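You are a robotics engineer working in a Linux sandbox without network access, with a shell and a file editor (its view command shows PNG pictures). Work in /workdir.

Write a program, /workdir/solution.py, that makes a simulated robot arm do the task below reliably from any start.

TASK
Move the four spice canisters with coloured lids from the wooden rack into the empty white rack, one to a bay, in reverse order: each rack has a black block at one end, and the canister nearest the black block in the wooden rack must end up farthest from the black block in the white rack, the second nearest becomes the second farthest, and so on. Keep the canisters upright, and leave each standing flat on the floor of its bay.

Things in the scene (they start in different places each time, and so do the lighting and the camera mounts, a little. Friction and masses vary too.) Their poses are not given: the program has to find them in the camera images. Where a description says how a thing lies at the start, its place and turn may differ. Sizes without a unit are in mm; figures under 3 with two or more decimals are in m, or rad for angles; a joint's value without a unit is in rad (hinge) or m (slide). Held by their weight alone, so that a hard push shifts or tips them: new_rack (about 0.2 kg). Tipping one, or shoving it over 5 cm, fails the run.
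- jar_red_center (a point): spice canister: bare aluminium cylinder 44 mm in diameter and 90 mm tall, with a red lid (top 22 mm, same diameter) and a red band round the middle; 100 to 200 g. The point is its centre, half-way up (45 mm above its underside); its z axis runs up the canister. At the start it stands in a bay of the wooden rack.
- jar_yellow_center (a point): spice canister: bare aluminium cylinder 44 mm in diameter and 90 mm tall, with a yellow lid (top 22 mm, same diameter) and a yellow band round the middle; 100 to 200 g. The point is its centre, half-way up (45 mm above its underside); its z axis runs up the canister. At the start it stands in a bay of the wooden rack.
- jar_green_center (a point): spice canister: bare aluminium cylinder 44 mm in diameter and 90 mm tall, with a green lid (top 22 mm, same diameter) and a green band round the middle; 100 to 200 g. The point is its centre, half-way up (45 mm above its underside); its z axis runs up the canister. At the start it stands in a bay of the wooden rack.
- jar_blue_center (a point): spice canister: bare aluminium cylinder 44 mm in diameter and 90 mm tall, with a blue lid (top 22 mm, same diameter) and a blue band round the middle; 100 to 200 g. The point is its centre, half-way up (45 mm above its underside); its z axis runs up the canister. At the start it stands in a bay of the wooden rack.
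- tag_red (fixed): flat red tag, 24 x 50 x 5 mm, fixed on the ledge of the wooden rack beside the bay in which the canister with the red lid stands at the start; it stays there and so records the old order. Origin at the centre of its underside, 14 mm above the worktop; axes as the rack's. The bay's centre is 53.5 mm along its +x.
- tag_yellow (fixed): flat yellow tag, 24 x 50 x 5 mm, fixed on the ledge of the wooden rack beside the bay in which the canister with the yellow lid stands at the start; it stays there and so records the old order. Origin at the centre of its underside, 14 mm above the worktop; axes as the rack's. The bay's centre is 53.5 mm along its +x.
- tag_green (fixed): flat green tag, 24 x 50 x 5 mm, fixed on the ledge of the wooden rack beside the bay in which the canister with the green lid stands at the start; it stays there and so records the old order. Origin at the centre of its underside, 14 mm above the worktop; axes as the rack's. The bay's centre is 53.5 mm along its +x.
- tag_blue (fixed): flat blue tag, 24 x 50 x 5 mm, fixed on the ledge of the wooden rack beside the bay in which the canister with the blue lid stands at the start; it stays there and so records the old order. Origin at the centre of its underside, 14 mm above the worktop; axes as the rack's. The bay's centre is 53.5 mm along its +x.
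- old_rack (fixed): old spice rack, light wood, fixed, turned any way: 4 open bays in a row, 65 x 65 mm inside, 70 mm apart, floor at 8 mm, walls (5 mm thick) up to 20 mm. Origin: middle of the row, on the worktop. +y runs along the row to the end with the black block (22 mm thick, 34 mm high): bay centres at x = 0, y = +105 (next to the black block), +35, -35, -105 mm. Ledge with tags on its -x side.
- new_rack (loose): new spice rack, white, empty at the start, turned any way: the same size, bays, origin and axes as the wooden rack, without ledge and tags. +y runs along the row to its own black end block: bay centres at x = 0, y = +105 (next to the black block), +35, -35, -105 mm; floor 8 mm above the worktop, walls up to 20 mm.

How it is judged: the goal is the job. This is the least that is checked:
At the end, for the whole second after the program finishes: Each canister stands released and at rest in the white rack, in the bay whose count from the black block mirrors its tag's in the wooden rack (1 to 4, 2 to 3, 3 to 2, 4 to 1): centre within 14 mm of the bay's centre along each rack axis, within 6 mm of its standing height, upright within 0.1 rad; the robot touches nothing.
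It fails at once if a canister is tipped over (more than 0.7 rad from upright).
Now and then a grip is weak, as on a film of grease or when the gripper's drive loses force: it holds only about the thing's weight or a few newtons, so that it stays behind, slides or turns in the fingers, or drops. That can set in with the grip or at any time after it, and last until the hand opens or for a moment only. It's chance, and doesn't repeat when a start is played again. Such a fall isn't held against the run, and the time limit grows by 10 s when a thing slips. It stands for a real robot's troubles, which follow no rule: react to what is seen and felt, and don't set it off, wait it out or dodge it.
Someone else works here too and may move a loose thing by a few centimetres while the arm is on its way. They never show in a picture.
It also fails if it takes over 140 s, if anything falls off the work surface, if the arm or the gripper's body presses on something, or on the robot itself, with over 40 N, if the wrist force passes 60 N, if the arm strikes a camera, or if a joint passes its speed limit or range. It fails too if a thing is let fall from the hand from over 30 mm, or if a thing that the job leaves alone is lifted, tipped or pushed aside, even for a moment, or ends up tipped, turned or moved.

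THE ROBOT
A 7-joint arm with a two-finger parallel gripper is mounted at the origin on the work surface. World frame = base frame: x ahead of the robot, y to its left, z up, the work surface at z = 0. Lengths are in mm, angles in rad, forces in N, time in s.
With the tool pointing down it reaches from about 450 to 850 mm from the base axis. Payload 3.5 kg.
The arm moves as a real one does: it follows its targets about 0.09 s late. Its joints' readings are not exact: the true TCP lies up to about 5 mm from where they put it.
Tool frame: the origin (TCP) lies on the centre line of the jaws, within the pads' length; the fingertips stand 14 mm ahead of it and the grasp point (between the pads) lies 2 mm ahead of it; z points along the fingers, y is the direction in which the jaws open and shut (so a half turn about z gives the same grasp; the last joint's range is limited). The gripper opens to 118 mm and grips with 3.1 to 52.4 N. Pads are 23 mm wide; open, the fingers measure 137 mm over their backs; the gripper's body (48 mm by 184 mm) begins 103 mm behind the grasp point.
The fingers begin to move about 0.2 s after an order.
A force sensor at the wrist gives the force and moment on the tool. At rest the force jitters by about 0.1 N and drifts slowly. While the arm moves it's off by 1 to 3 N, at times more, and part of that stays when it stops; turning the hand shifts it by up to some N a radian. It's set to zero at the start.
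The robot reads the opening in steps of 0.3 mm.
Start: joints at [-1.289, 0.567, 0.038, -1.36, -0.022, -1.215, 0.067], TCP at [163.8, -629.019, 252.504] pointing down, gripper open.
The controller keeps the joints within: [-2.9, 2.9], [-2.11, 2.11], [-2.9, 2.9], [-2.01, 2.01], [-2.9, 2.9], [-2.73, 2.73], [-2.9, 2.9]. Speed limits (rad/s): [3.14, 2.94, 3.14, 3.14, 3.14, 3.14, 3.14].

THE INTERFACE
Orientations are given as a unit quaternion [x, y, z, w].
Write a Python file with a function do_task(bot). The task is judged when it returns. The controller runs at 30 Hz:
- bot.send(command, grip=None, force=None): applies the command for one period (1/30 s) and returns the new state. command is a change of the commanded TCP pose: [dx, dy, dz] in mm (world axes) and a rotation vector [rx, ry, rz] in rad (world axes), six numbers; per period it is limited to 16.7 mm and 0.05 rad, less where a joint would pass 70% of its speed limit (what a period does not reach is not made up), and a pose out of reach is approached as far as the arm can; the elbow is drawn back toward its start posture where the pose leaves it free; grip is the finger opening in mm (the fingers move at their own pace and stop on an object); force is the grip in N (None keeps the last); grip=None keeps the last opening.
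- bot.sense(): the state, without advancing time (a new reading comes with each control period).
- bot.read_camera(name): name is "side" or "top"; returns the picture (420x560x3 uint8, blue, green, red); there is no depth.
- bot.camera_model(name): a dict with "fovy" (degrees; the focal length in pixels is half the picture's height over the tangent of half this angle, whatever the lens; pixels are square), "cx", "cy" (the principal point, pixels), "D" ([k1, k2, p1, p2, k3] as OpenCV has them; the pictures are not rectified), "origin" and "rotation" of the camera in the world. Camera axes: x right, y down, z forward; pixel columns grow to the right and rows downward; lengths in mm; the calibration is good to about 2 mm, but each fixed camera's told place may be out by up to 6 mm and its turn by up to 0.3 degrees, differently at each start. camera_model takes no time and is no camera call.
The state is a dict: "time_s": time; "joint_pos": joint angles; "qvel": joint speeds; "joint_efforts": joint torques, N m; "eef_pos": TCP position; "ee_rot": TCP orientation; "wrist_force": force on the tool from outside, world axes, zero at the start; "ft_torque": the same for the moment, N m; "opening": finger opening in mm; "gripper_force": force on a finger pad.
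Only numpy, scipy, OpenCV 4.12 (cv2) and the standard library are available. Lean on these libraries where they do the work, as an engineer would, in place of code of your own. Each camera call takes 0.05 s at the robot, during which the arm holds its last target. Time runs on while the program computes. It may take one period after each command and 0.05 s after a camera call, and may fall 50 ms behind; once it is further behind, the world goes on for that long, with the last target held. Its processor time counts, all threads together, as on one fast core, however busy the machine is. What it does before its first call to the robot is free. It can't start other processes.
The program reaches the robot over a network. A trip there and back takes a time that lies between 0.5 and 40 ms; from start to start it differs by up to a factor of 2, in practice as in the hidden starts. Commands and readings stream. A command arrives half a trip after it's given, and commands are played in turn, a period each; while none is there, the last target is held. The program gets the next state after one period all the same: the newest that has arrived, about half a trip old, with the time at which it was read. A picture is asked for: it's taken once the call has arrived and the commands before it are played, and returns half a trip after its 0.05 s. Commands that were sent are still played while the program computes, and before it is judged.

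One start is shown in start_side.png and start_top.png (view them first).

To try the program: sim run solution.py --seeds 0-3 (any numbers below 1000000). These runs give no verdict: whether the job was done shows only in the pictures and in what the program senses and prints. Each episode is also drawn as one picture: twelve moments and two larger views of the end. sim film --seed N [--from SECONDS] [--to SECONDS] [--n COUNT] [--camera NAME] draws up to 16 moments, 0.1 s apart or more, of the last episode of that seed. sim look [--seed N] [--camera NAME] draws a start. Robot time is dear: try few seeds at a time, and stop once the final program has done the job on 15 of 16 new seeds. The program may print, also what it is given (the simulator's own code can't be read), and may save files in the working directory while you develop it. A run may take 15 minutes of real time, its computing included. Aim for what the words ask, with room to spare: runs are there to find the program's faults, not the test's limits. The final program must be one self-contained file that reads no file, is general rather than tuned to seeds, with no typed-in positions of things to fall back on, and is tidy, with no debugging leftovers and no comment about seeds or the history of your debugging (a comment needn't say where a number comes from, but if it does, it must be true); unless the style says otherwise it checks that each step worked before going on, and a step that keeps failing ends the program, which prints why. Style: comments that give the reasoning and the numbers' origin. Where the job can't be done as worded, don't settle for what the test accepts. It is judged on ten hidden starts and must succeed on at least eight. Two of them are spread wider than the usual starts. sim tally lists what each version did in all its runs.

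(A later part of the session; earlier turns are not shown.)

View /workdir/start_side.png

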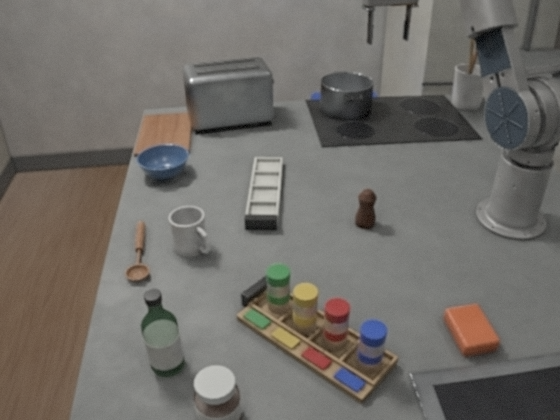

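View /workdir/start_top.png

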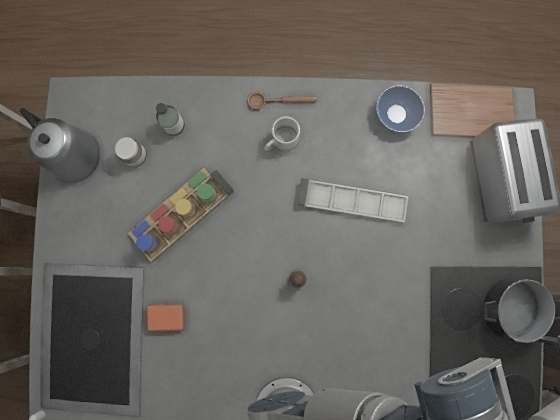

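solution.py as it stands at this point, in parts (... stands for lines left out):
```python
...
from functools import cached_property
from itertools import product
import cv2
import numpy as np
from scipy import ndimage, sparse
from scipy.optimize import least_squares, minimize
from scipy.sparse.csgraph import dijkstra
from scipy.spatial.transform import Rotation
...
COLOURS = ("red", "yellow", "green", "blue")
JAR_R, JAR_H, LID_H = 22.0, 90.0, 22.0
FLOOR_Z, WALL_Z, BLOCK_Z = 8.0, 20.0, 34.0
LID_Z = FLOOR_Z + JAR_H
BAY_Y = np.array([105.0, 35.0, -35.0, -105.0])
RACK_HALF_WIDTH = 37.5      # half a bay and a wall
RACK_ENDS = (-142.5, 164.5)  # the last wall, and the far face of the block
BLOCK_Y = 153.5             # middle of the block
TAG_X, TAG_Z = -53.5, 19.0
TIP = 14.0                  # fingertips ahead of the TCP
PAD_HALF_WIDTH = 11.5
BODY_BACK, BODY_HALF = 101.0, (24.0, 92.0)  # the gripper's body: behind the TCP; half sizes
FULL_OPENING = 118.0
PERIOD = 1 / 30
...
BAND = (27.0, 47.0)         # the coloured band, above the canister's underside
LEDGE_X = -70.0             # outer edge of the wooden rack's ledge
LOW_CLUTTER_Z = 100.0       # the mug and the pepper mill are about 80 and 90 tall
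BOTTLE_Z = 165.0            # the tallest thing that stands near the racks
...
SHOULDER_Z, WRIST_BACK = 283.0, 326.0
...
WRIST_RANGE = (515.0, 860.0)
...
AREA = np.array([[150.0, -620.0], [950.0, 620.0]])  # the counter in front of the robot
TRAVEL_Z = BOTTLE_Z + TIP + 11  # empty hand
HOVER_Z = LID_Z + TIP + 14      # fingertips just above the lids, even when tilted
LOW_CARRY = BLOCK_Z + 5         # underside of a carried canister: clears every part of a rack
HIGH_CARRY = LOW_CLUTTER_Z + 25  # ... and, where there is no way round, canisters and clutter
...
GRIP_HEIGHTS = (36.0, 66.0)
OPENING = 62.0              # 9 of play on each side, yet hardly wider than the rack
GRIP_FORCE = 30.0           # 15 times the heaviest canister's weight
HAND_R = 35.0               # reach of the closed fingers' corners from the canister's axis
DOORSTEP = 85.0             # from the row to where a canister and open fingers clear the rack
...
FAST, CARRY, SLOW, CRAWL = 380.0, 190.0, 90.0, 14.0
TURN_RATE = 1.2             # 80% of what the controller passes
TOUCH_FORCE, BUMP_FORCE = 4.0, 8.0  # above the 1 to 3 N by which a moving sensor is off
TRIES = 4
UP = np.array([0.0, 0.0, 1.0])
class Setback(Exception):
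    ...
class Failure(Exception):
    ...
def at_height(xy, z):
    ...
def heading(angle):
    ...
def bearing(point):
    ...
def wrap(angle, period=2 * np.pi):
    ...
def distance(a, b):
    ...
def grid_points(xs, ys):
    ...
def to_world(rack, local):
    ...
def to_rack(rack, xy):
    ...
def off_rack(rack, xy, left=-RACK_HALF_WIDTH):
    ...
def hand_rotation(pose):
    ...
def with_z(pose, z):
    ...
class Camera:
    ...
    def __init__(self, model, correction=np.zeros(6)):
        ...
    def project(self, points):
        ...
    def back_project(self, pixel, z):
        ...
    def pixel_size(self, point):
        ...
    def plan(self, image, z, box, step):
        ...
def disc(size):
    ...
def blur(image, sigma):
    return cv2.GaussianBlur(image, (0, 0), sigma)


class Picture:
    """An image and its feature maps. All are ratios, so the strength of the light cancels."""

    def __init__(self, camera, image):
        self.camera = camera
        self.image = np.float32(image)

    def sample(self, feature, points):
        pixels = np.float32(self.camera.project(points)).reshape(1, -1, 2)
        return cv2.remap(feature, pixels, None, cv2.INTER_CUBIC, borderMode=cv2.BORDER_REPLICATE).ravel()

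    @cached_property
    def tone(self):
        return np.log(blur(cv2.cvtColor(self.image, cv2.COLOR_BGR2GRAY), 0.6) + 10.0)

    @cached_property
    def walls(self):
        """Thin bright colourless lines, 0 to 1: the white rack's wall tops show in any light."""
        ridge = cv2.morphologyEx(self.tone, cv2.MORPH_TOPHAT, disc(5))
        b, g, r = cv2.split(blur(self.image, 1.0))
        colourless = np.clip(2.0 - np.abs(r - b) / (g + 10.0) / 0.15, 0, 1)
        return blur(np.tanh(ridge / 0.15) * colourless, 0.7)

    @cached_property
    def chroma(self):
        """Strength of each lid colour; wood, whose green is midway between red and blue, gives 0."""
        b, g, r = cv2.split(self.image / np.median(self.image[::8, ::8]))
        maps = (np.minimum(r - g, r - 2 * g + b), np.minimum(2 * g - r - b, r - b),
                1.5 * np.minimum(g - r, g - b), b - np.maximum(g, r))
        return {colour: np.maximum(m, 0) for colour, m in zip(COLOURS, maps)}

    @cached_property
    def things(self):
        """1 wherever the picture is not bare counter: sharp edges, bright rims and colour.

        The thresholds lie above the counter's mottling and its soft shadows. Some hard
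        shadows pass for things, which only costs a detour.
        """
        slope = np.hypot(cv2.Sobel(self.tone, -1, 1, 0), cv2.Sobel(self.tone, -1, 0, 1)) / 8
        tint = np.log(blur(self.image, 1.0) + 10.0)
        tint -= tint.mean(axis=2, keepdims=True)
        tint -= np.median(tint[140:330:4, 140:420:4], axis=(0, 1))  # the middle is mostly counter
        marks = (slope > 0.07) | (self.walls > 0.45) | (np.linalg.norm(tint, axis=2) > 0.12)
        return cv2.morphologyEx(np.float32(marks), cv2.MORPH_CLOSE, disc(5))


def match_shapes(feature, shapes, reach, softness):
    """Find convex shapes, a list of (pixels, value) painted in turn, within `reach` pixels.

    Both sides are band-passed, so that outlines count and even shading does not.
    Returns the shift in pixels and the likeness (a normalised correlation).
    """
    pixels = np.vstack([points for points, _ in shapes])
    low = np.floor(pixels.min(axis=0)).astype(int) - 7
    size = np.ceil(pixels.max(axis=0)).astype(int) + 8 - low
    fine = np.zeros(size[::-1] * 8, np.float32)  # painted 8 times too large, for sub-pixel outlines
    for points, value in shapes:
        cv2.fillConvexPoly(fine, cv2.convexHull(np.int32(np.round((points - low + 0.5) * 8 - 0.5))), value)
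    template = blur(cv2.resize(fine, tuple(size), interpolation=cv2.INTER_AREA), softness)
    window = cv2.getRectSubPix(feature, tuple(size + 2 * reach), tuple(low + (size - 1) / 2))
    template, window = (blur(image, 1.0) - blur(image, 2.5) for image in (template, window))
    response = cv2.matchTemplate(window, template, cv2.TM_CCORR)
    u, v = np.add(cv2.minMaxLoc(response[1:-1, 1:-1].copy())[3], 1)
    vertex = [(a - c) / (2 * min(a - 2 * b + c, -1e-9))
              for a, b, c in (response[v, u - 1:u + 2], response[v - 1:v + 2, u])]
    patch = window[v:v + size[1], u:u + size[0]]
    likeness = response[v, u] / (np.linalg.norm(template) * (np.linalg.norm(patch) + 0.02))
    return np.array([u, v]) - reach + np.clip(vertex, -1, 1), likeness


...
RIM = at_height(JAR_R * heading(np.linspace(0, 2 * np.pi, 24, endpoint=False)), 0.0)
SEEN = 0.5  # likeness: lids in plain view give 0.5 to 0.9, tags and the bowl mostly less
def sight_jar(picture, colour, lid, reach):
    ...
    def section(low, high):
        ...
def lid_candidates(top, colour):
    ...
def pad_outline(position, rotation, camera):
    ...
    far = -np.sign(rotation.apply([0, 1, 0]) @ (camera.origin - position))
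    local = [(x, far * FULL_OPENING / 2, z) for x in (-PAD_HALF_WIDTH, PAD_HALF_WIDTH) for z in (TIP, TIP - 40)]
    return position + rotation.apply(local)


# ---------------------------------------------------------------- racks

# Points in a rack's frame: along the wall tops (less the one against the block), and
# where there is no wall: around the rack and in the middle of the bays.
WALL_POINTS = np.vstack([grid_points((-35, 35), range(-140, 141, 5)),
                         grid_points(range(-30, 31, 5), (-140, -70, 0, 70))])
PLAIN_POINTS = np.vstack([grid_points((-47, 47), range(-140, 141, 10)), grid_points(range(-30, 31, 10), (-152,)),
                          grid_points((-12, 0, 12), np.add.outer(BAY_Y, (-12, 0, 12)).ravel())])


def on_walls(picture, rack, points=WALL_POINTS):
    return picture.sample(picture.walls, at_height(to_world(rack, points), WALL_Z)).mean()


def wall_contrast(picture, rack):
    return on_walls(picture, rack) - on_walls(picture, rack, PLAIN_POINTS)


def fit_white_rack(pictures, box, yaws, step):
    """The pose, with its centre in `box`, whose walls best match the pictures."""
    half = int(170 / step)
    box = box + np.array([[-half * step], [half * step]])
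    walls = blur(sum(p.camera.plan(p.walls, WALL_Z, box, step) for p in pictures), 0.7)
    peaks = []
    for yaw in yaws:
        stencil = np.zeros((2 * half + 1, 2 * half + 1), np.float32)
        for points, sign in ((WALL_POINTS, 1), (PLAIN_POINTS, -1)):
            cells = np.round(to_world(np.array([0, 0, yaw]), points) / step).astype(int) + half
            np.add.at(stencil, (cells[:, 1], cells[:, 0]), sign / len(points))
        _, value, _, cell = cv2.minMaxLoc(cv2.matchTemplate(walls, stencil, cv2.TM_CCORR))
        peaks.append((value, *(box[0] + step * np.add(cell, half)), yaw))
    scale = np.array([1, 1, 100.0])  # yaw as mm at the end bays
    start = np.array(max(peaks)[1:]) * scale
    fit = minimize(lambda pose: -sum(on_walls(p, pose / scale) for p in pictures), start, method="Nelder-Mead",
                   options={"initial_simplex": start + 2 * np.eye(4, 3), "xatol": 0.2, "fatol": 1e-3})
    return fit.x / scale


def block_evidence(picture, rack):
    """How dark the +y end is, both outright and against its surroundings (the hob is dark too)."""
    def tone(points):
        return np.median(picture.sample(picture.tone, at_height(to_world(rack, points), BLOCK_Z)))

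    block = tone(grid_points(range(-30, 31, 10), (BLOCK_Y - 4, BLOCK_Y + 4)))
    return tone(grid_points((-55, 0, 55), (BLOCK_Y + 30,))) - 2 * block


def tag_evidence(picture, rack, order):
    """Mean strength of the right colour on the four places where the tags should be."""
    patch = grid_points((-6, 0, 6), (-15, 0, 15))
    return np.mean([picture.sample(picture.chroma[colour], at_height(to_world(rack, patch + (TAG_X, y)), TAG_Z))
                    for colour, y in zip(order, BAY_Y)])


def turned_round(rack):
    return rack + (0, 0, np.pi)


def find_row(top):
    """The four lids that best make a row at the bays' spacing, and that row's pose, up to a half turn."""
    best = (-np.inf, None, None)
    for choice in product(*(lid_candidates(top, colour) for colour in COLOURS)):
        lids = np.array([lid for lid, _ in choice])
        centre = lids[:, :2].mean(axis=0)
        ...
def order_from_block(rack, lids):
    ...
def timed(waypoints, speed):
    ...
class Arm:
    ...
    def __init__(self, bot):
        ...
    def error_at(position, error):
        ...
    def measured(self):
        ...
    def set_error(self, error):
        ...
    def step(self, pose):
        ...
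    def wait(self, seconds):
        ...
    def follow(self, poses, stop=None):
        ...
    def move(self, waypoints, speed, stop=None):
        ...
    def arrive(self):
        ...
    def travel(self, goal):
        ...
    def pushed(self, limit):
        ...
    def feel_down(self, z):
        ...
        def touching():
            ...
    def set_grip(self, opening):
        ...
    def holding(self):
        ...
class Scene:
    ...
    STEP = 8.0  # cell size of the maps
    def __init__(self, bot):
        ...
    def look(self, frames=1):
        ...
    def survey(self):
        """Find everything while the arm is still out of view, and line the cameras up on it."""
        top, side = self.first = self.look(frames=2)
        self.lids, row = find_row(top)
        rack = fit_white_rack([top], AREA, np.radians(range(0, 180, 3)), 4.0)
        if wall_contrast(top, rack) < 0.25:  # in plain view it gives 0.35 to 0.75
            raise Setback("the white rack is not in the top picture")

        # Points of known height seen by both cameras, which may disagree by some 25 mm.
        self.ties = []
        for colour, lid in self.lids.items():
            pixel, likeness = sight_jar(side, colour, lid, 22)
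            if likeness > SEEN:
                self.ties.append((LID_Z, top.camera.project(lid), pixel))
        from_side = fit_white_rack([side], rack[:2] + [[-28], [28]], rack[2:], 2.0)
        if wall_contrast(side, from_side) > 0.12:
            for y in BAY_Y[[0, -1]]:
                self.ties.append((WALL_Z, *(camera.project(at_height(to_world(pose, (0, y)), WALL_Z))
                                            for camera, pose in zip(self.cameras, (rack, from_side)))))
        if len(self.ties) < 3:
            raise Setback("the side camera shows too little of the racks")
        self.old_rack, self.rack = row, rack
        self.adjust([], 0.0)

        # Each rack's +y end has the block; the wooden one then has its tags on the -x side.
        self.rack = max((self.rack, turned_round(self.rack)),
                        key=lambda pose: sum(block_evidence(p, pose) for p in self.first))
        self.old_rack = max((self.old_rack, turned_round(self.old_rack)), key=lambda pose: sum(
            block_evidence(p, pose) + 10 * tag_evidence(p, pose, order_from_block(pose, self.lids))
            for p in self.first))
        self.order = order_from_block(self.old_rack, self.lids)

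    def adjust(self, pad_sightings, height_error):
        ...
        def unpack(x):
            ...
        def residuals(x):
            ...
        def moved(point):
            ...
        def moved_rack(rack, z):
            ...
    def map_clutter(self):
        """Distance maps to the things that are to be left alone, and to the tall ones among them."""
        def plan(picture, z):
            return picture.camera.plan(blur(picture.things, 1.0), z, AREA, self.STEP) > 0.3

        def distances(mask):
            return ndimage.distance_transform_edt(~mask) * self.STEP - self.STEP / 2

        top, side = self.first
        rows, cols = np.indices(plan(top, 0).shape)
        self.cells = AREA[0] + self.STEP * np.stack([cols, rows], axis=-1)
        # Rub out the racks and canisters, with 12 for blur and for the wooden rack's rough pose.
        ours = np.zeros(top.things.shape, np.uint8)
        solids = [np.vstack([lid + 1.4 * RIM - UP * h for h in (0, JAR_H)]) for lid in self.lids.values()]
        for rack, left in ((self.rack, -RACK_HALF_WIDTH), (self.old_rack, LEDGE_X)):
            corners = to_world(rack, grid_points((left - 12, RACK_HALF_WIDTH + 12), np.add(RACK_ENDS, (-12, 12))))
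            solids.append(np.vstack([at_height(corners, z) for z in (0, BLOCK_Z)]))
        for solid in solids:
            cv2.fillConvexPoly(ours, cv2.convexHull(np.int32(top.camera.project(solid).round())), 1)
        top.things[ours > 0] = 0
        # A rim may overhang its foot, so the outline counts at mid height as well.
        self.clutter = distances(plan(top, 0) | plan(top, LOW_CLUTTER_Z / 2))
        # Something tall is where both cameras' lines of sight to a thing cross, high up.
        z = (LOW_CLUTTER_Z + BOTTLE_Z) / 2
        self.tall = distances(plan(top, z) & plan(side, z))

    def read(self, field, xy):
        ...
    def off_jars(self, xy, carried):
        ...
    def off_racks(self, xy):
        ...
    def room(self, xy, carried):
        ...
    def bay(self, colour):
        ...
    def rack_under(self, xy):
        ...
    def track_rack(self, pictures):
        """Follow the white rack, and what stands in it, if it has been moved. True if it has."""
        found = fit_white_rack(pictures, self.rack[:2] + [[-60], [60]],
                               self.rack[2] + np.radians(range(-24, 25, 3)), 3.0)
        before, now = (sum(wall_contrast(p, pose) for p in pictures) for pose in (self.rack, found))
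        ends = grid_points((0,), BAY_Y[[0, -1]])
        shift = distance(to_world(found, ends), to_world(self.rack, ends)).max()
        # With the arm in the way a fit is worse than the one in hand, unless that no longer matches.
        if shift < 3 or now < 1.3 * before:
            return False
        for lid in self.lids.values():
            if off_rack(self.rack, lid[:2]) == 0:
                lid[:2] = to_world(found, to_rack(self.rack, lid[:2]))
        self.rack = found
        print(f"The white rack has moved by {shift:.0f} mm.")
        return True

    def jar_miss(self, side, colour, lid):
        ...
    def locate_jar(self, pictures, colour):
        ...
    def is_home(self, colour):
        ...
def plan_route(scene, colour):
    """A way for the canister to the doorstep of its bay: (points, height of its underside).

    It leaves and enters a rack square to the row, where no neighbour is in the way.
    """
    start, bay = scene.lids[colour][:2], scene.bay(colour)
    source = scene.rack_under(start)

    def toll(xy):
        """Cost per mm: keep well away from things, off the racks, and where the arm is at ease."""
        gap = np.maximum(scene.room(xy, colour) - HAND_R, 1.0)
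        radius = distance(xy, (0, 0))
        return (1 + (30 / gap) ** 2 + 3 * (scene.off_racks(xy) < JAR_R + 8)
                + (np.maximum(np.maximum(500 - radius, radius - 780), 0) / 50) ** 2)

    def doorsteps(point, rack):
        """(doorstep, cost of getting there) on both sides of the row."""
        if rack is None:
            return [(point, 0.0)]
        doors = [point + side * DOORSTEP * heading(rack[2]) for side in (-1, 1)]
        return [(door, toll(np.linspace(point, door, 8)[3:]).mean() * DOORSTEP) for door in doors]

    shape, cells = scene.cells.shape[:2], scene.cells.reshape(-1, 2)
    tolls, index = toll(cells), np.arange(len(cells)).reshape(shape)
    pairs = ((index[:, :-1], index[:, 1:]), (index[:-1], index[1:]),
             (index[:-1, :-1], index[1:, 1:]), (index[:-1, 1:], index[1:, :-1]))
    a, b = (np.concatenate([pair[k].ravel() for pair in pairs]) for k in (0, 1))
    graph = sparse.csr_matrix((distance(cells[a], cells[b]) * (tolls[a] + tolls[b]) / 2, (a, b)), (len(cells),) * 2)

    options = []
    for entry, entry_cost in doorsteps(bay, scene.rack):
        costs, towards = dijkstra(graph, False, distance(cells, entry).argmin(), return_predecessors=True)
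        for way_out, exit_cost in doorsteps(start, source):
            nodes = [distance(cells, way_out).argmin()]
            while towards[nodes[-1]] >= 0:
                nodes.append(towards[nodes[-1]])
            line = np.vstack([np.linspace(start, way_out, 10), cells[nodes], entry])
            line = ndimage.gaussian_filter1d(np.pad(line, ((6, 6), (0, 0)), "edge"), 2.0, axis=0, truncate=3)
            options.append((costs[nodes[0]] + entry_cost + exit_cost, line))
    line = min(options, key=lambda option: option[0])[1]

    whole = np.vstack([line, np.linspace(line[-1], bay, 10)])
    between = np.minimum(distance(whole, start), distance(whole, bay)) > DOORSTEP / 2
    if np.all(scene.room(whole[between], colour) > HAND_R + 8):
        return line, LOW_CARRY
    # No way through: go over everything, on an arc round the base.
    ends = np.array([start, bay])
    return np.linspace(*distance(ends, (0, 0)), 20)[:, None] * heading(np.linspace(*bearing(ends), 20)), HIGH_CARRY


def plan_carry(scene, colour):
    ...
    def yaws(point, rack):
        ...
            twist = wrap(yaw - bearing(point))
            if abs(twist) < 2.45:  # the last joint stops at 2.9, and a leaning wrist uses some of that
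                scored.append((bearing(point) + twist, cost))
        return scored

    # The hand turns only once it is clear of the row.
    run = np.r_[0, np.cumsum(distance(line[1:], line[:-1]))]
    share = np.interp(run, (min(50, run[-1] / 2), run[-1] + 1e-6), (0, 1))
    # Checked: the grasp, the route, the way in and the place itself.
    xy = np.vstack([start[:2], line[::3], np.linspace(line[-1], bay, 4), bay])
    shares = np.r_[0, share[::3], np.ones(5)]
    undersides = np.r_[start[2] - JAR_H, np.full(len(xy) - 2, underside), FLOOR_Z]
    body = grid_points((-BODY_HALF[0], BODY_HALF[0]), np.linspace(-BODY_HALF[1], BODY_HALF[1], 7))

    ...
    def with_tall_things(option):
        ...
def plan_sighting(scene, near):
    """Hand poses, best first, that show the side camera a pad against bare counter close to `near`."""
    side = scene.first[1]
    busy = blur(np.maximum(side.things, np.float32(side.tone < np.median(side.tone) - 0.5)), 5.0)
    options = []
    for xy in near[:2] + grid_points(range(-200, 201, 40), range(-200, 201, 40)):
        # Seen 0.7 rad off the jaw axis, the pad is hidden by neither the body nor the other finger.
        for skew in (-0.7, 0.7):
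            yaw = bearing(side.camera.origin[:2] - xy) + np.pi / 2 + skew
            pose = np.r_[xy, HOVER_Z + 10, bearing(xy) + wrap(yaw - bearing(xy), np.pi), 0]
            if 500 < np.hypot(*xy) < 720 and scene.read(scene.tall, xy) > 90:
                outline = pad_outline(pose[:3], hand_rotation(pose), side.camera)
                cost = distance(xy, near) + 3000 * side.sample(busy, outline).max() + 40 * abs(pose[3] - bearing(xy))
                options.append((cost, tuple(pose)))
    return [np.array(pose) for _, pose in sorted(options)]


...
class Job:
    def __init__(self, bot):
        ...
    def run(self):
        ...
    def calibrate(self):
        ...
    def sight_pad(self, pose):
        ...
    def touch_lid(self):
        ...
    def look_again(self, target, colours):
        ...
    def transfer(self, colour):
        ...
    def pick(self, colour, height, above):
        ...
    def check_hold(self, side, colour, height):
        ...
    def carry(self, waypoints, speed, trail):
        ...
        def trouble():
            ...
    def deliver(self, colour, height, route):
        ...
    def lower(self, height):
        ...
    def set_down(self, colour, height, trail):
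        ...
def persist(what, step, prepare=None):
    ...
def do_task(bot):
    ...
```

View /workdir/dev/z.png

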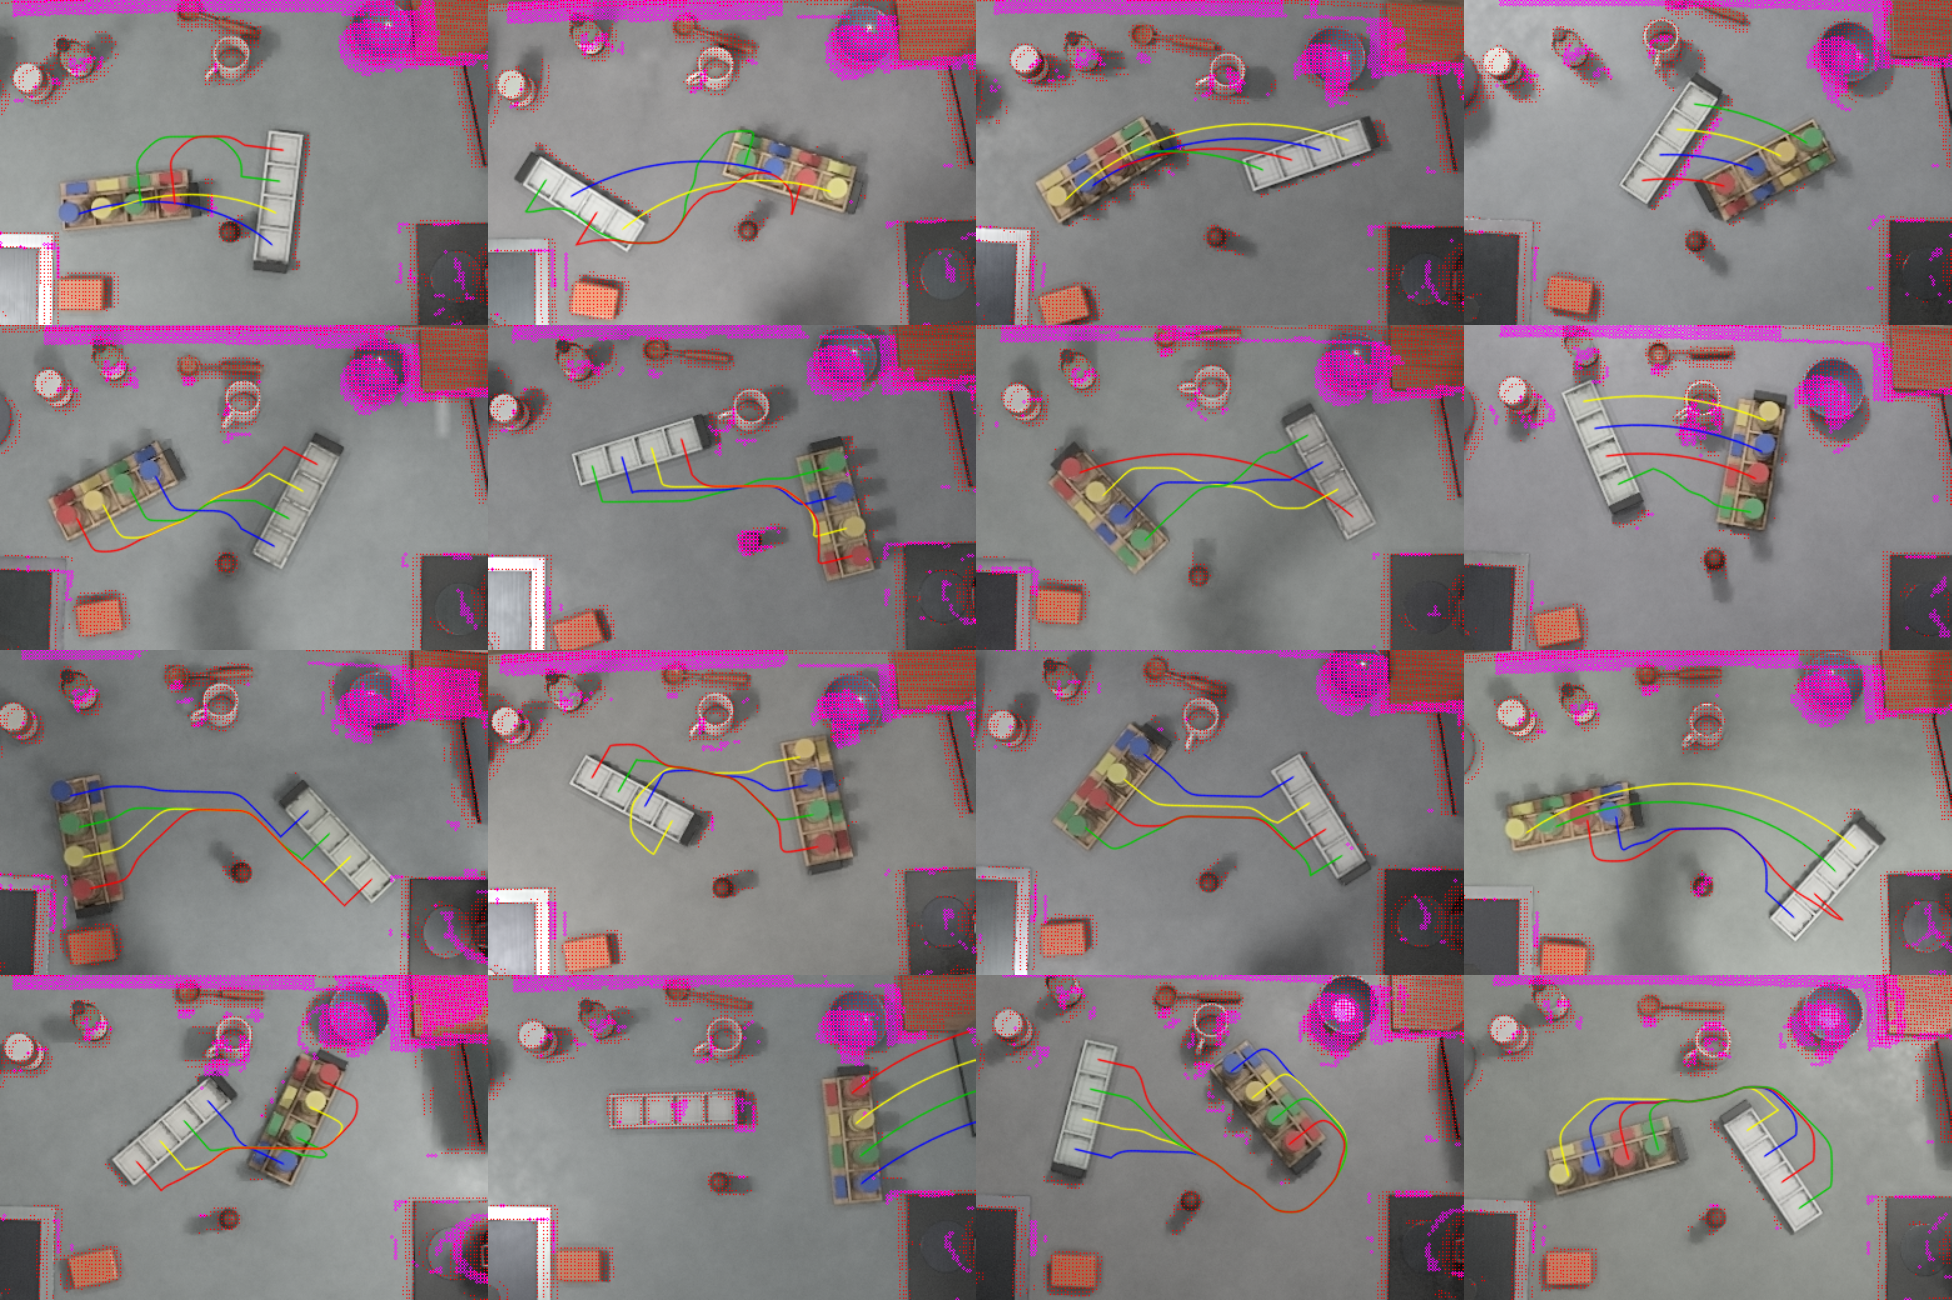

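```bash
cd /workdir; python3 - <<'E'
s=open('solution.py').read()
def rep(a,b):
    global s
    assert s.count(a)==1,a
    s=s.replace(a,b)
i=s.index("    @cached_property\n    def things"); j=s.index("def match_shapes")
s=s[:i]+'''    @cached_property
    def tint(self):
        """Colour without brightness, relative to the counter, which fills most of the middle."""
        tint = np.log(blur(self.image, 1.0) + 10.0)
        tint -= tint.mean(axis=2, keepdims=True)
        return tint - np.median(tint[140:330:4, 140:420:4], axis=(0, 1))

    @cached_property
    def edges(self):
        """Outlines sharper than the counter's mottling and glare."""
        return np.hypot(cv2.Sobel(self.tone, -1, 1, 0), cv2.Sobel(self.tone, -1, 0, 1)) / 8 > 0.06

    @cached_property
    def things(self):
        """1 on whatever is neither counter nor shadow.

        Shadows are nearly colourless and at most halve the light, so a thing is coloured,
        or has a bright rim, or an outline that is lighter than the counter or nearly black.
        """
        lighter = self.tone - cv2.medianBlur(np.uint8(self.tone * 40), 71) / 40
        marks = ((np.linalg.norm(self.tint, axis=2) > 0.2) | (self.walls > 0.45)
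                 | (self.edges & ((lighter > 0.15) | (lighter < -0.8))))
        return cv2.morphologyEx(np.float32(marks), cv2.MORPH_CLOSE, disc(7))


'''+s[j:]
i=s.index("# Points in a rack's frame"); j=s.index("def block_evidence")
s=s[:i]+'''# Points in a rack's frame: along the wall tops (less the one against the block), and
# where there is no wall: around the rack and in the middle of the bays.
WALLS = ([grid_points((x,), range(-140, 141, 5)) for x in (-35, 35)]
         + [grid_points(range(-30, 31, 5), (y,)) for y in (-140, -70, 0, 70)])
WALL_POINTS = np.vstack(WALLS)
PLAIN_POINTS = np.vstack([grid_points((-47, 47), range(-140, 141, 10)), grid_points(range(-30, 31, 10), (-152,)),
                          grid_points((-12, 0, 12), np.add.outer(BAY_Y, (-12, 0, 12)).ravel())])


def on_walls(picture, rack, points=WALL_POINTS):
    return picture.sample(picture.walls, at_height(to_world(rack, points), WALL_Z)).mean()


def wall_contrast(picture, rack, points=WALL_POINTS):
    return on_walls(picture, rack, points) - on_walls(picture, rack, PLAIN_POINTS)


def weakest_wall(picture, rack):
    """The toaster and the arm have long bright lines too, but only the rack has all six."""
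    return min(wall_contrast(picture, rack, wall) for wall in WALLS)


def rack_candidates(pictures, box, yaws, step):
    """For each yaw the pose, with its centre in `box`, whose walls match best; best first."""
    half = int(170 / step)
    box = box + np.array([[-half * step], [half * step]])
    walls = blur(sum(p.camera.plan(p.walls, WALL_Z, box, step) for p in pictures), 0.7)
    peaks = []
    for yaw in yaws:
        stencil = np.zeros((2 * half + 1, 2 * half + 1), np.float32)
        # The cross walls are short, but they alone fix the place along the row: extra weight.
        for points, weight in ((WALL_POINTS, 0.7), (np.vstack(WALLS[2:]), 0.3), (PLAIN_POINTS, -1)):
            cells = np.round(to_world(np.array([0, 0, yaw]), points) / step).astype(int) + half
            np.add.at(stencil, (cells[:, 1], cells[:, 0]), weight / len(points))
        _, value, _, cell = cv2.minMaxLoc(cv2.matchTemplate(walls, stencil, cv2.TM_CCORR))
        peaks.append((value, *(box[0] + step * np.add(cell, half)), yaw))
    return [np.array(peak[1:]) for peak in sorted(peaks, reverse=True)]


def refine_rack(pictures, rack):
    scale = np.array([1, 1, 100.0])  # yaw as mm at the end bays
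    fit = minimize(lambda pose: -sum(on_walls(p, pose / scale) for p in pictures), rack * scale, method="Nelder-Mead",
                   options={"initial_simplex": rack * scale + 2 * np.eye(4, 3), "xatol": 0.2, "fatol": 1e-3})
    return fit.x / scale


def find_white_rack(top):
    """The white rack's pose, up to a half turn, anywhere on the counter."""
    candidates = rack_candidates([top], AREA, np.radians(range(0, 180, 2)), 3.0)[:8]
    rack = max((refine_rack([top], pose) for pose in candidates), key=lambda pose: weakest_wall(top, pose))
    if wall_contrast(top, rack) < 0.25:  # in plain view it gives 0.35 to 0.75
        raise Setback("the white rack is not in the top picture")
    return rack


'''+s[j:]
rep('''        rack = fit_white_rack([top], AREA, np.radians(range(0, 180, 3)), 4.0)
        if wall_contrast(top, rack) < 0.25:  # in plain view it gives 0.35 to 0.75
            raise Setback("the white rack is not in the top picture")
''','''        rack = find_white_rack(top)
''')
rep("fit_white_rack([side], rack[:2] + [[-28], [28]], rack[2:], 2.0)","refine_rack([side], rack_candidates([side], rack[:2] + [[-28], [28]], rack[2:], 2.0)[0])")
rep('''        found = fit_white_rack(pictures, self.rack[:2] + [[-60], [60]],
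                               self.rack[2] + np.radians(range(-24, 25, 3)), 3.0)
''','''        yaws = self.rack[2] + np.radians(range(-24, 25, 2))
        found = refine_rack(pictures, rack_candidates(pictures, self.rack[:2] + [[-60], [60]], yaws, 3.0)[0])
''')
rep('''        # A rim may overhang its foot, so the outline counts at mid height as well.
        self.clutter = distances(plan(top, 0) | plan(top, LOW_CLUTTER_Z / 2))
        # Something tall is where both cameras' lines of sight to a thing cross, high up.
        z = (LOW_CLUTTER_Z + BOTTLE_Z) / 2
        self.tall = distances(plan(top, z) & plan(side, z))
''','''        # One camera gives no height, so a mark counts wherever it would be at any likely height.
        self.clutter = distances(plan(top, 0) | plan(top, 40) | plan(top, 80))
        # Something tall is where the two cameras see a thing of the same colour, high up.
        z = BOTTLE_Z - 20
        tints = [picture.camera.plan(picture.tint, z, AREA, self.STEP) for picture in self.first]
        self.tall = distances(plan(top, z) & plan(side, z) & (np.linalg.norm(tints[0] - tints[1], axis=2) < 0.2))
''')
rep("np.maximum(side.things, np.float32(side.tone < np.median(side.tone) - 0.5))","np.float32(side.edges | (side.tone < np.median(side.tone) - 0.4))")
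i=s.index("    def doorsteps"); j=s.index("    shape, cells")
s=s[:i]+'''    def doorsteps(point, rack, reaches):
        """(doorstep, cost of the way to it) on both sides of the row; a near one is second best."""
        if rack is None:
            return [(point, 0.0)]
        doors = [(point + side * reach * heading(rack[2]), reach) for side in (-1, 1) for reach in reaches]
        return [(door, toll(np.linspace(point, door, 8)[3:]).mean() * reach + 10 * (DOORSTEP - reach))
                for door, reach in doors]

'''+s[j:]
rep("doorsteps(bay, scene.rack)","doorsteps(bay, scene.rack, (DOORSTEP, OUT_OF_ROW))")
rep("doorsteps(start, source)","doorsteps(start, source, (OUT_OF_ROW,))")
rep('''            options.append((costs[nodes[0]] + entry_cost + exit_cost, line))
    line = min(options, key=lambda option: option[0])[1]

    whole = np.vstack([line, np.linspace(line[-1], bay, 10)])
    between = np.minimum(distance(whole, start), distance(whole, bay)) > DOORSTEP / 2
    if np.all(scene.room(whole[between], colour) > HAND_R + 8):
        return line, LOW_CARRY
''','''            whole = np.vstack([line, np.linspace(entry, bay, 10)])
            between = np.minimum(distance(whole, start), distance(whole, bay)) > RACK_HALF_WIDTH
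            if np.all(scene.room(whole[between], colour) > HAND_R + 8):
                options.append((costs[nodes[0]] + entry_cost + exit_cost, line))
    if options:
        return min(options, key=lambda option: option[0])[1], LOW_CARRY
''')
rep("# Speeds.","OUT_OF_ROW = 55.0           # ... and to where it has at least left its neighbours behind\n# Speeds.")
rep("min(50, run[-1] / 2)","min(OUT_OF_ROW, run[-1] / 2)")
open('solution.py','w').write(s)
E
python3 dev/t5.py | grep -v '^ ' | cut -c1-130; python3 dev/t5.py | grep '^ ' | awk '{print $2,$3}' | sort | uniq -c
```

View /workdir/dev/z.png

```text
0 ['red', 'green', 'yellow', 'blue'] 6 [0.29 0.04 0.02] [np.float32(1.18), np.float32(1.15)] [502.29 -90.99 136.     0.56   0.  ] 
1 ['yellow', 'red', 'blue', 'green'] 6 [0.29 0.04 0.03] [np.float32(1.18), np.float32(1.0)] [454.33 329.09 136.     0.41   0.  ] [
2 ['green', 'red', 'blue', 'yellow'] 6 [0.27 0.04 0.02] [np.float32(0.59), np.float32(0.59)] [ 545.06 -142.13  136.     -0.78    0
3 ['red', 'blue', 'yellow', 'green'] 6 [0.28 0.04 0.03] [np.float32(1.25), np.float32(1.34)] [607.04 107.17 136.     0.69   0.  ] 
4 ['blue', 'green', 'yellow', 'red'] 6 [0.29 0.04 0.02] [np.float32(0.37), np.float32(0.12)] [ 487.42 -118.78  136.      0.54    0
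5 ['green', 'blue', 'yellow', 'red'] 6 [0.29 0.04 0.02] [np.float32(0.41), np.float32(0.58)] [594.42 267.52 136.    -0.74   0.  ] 
6 ['red', 'yellow', 'blue', 'green'] 6 [0.28 0.04 0.03] [np.float32(0.96), np.float32(1.16)] [ 536.14 -262.08  136.     -0.79    0
7 ['yellow', 'blue', 'red', 'green'] 6 [0.27 0.04 0.02] [np.float32(1.08), np.float32(0.39)] [637.47 297.   136.    -0.67   0.  ] 
8 ['red', 'yellow', 'green', 'blue'] 6 [0.28 0.04 0.02] [np.float32(0.43), np.float32(0.82)] [ 498.71 -129.33  136.      0.55    0
9 ['red', 'green', 'blue', 'yellow'] 6 [0.29 0.04 0.03] [np.float32(1.54), np.float32(1.11)] [582.82 218.5  136.     0.6    0.  ] 
10 ['blue', 'yellow', 'red', 'green'] 6 [0.29 0.04 0.03] [np.float32(0.71), np.float32(1.11)] [ 556.7  -234.27  136.     -0.78    
11 ['blue', 'red', 'green', 'yellow'] 6 [0.3  0.04 0.02] [np.float32(0.34), np.float32(0.03)] [ 494.51 -247.53  136.      0.57    
12 ['red', 'yellow', 'green', 'blue'] 6 [0.27 0.04 0.02] [np.float32(0.55), np.float32(0.92)] [468.39 281.46 136.     0.47   0.  ]
13 ['red', 'yellow', 'green', 'blue'] 6 [0.26 0.03 0.02] [np.float32(1.27), np.float32(1.69)] [638.77 128.85 136.     0.71   0.  ]
14 ['red', 'green', 'yellow', 'blue'] 6 [0.27 0.04 0.02] [np.float32(1.23), np.float32(1.39)] [549.78 289.78 136.     0.58   0.  ]
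15 ['green', 'red', 'blue', 'yellow'] 6 [0.27 0.04 0.02] [np.float32(0.49), np.float32(0.27)] [521.32 -53.69 136.     0.59   0.  ]
      1 36.0 125.0
     60 36.0 39.0
      3 66.0 39.0
```

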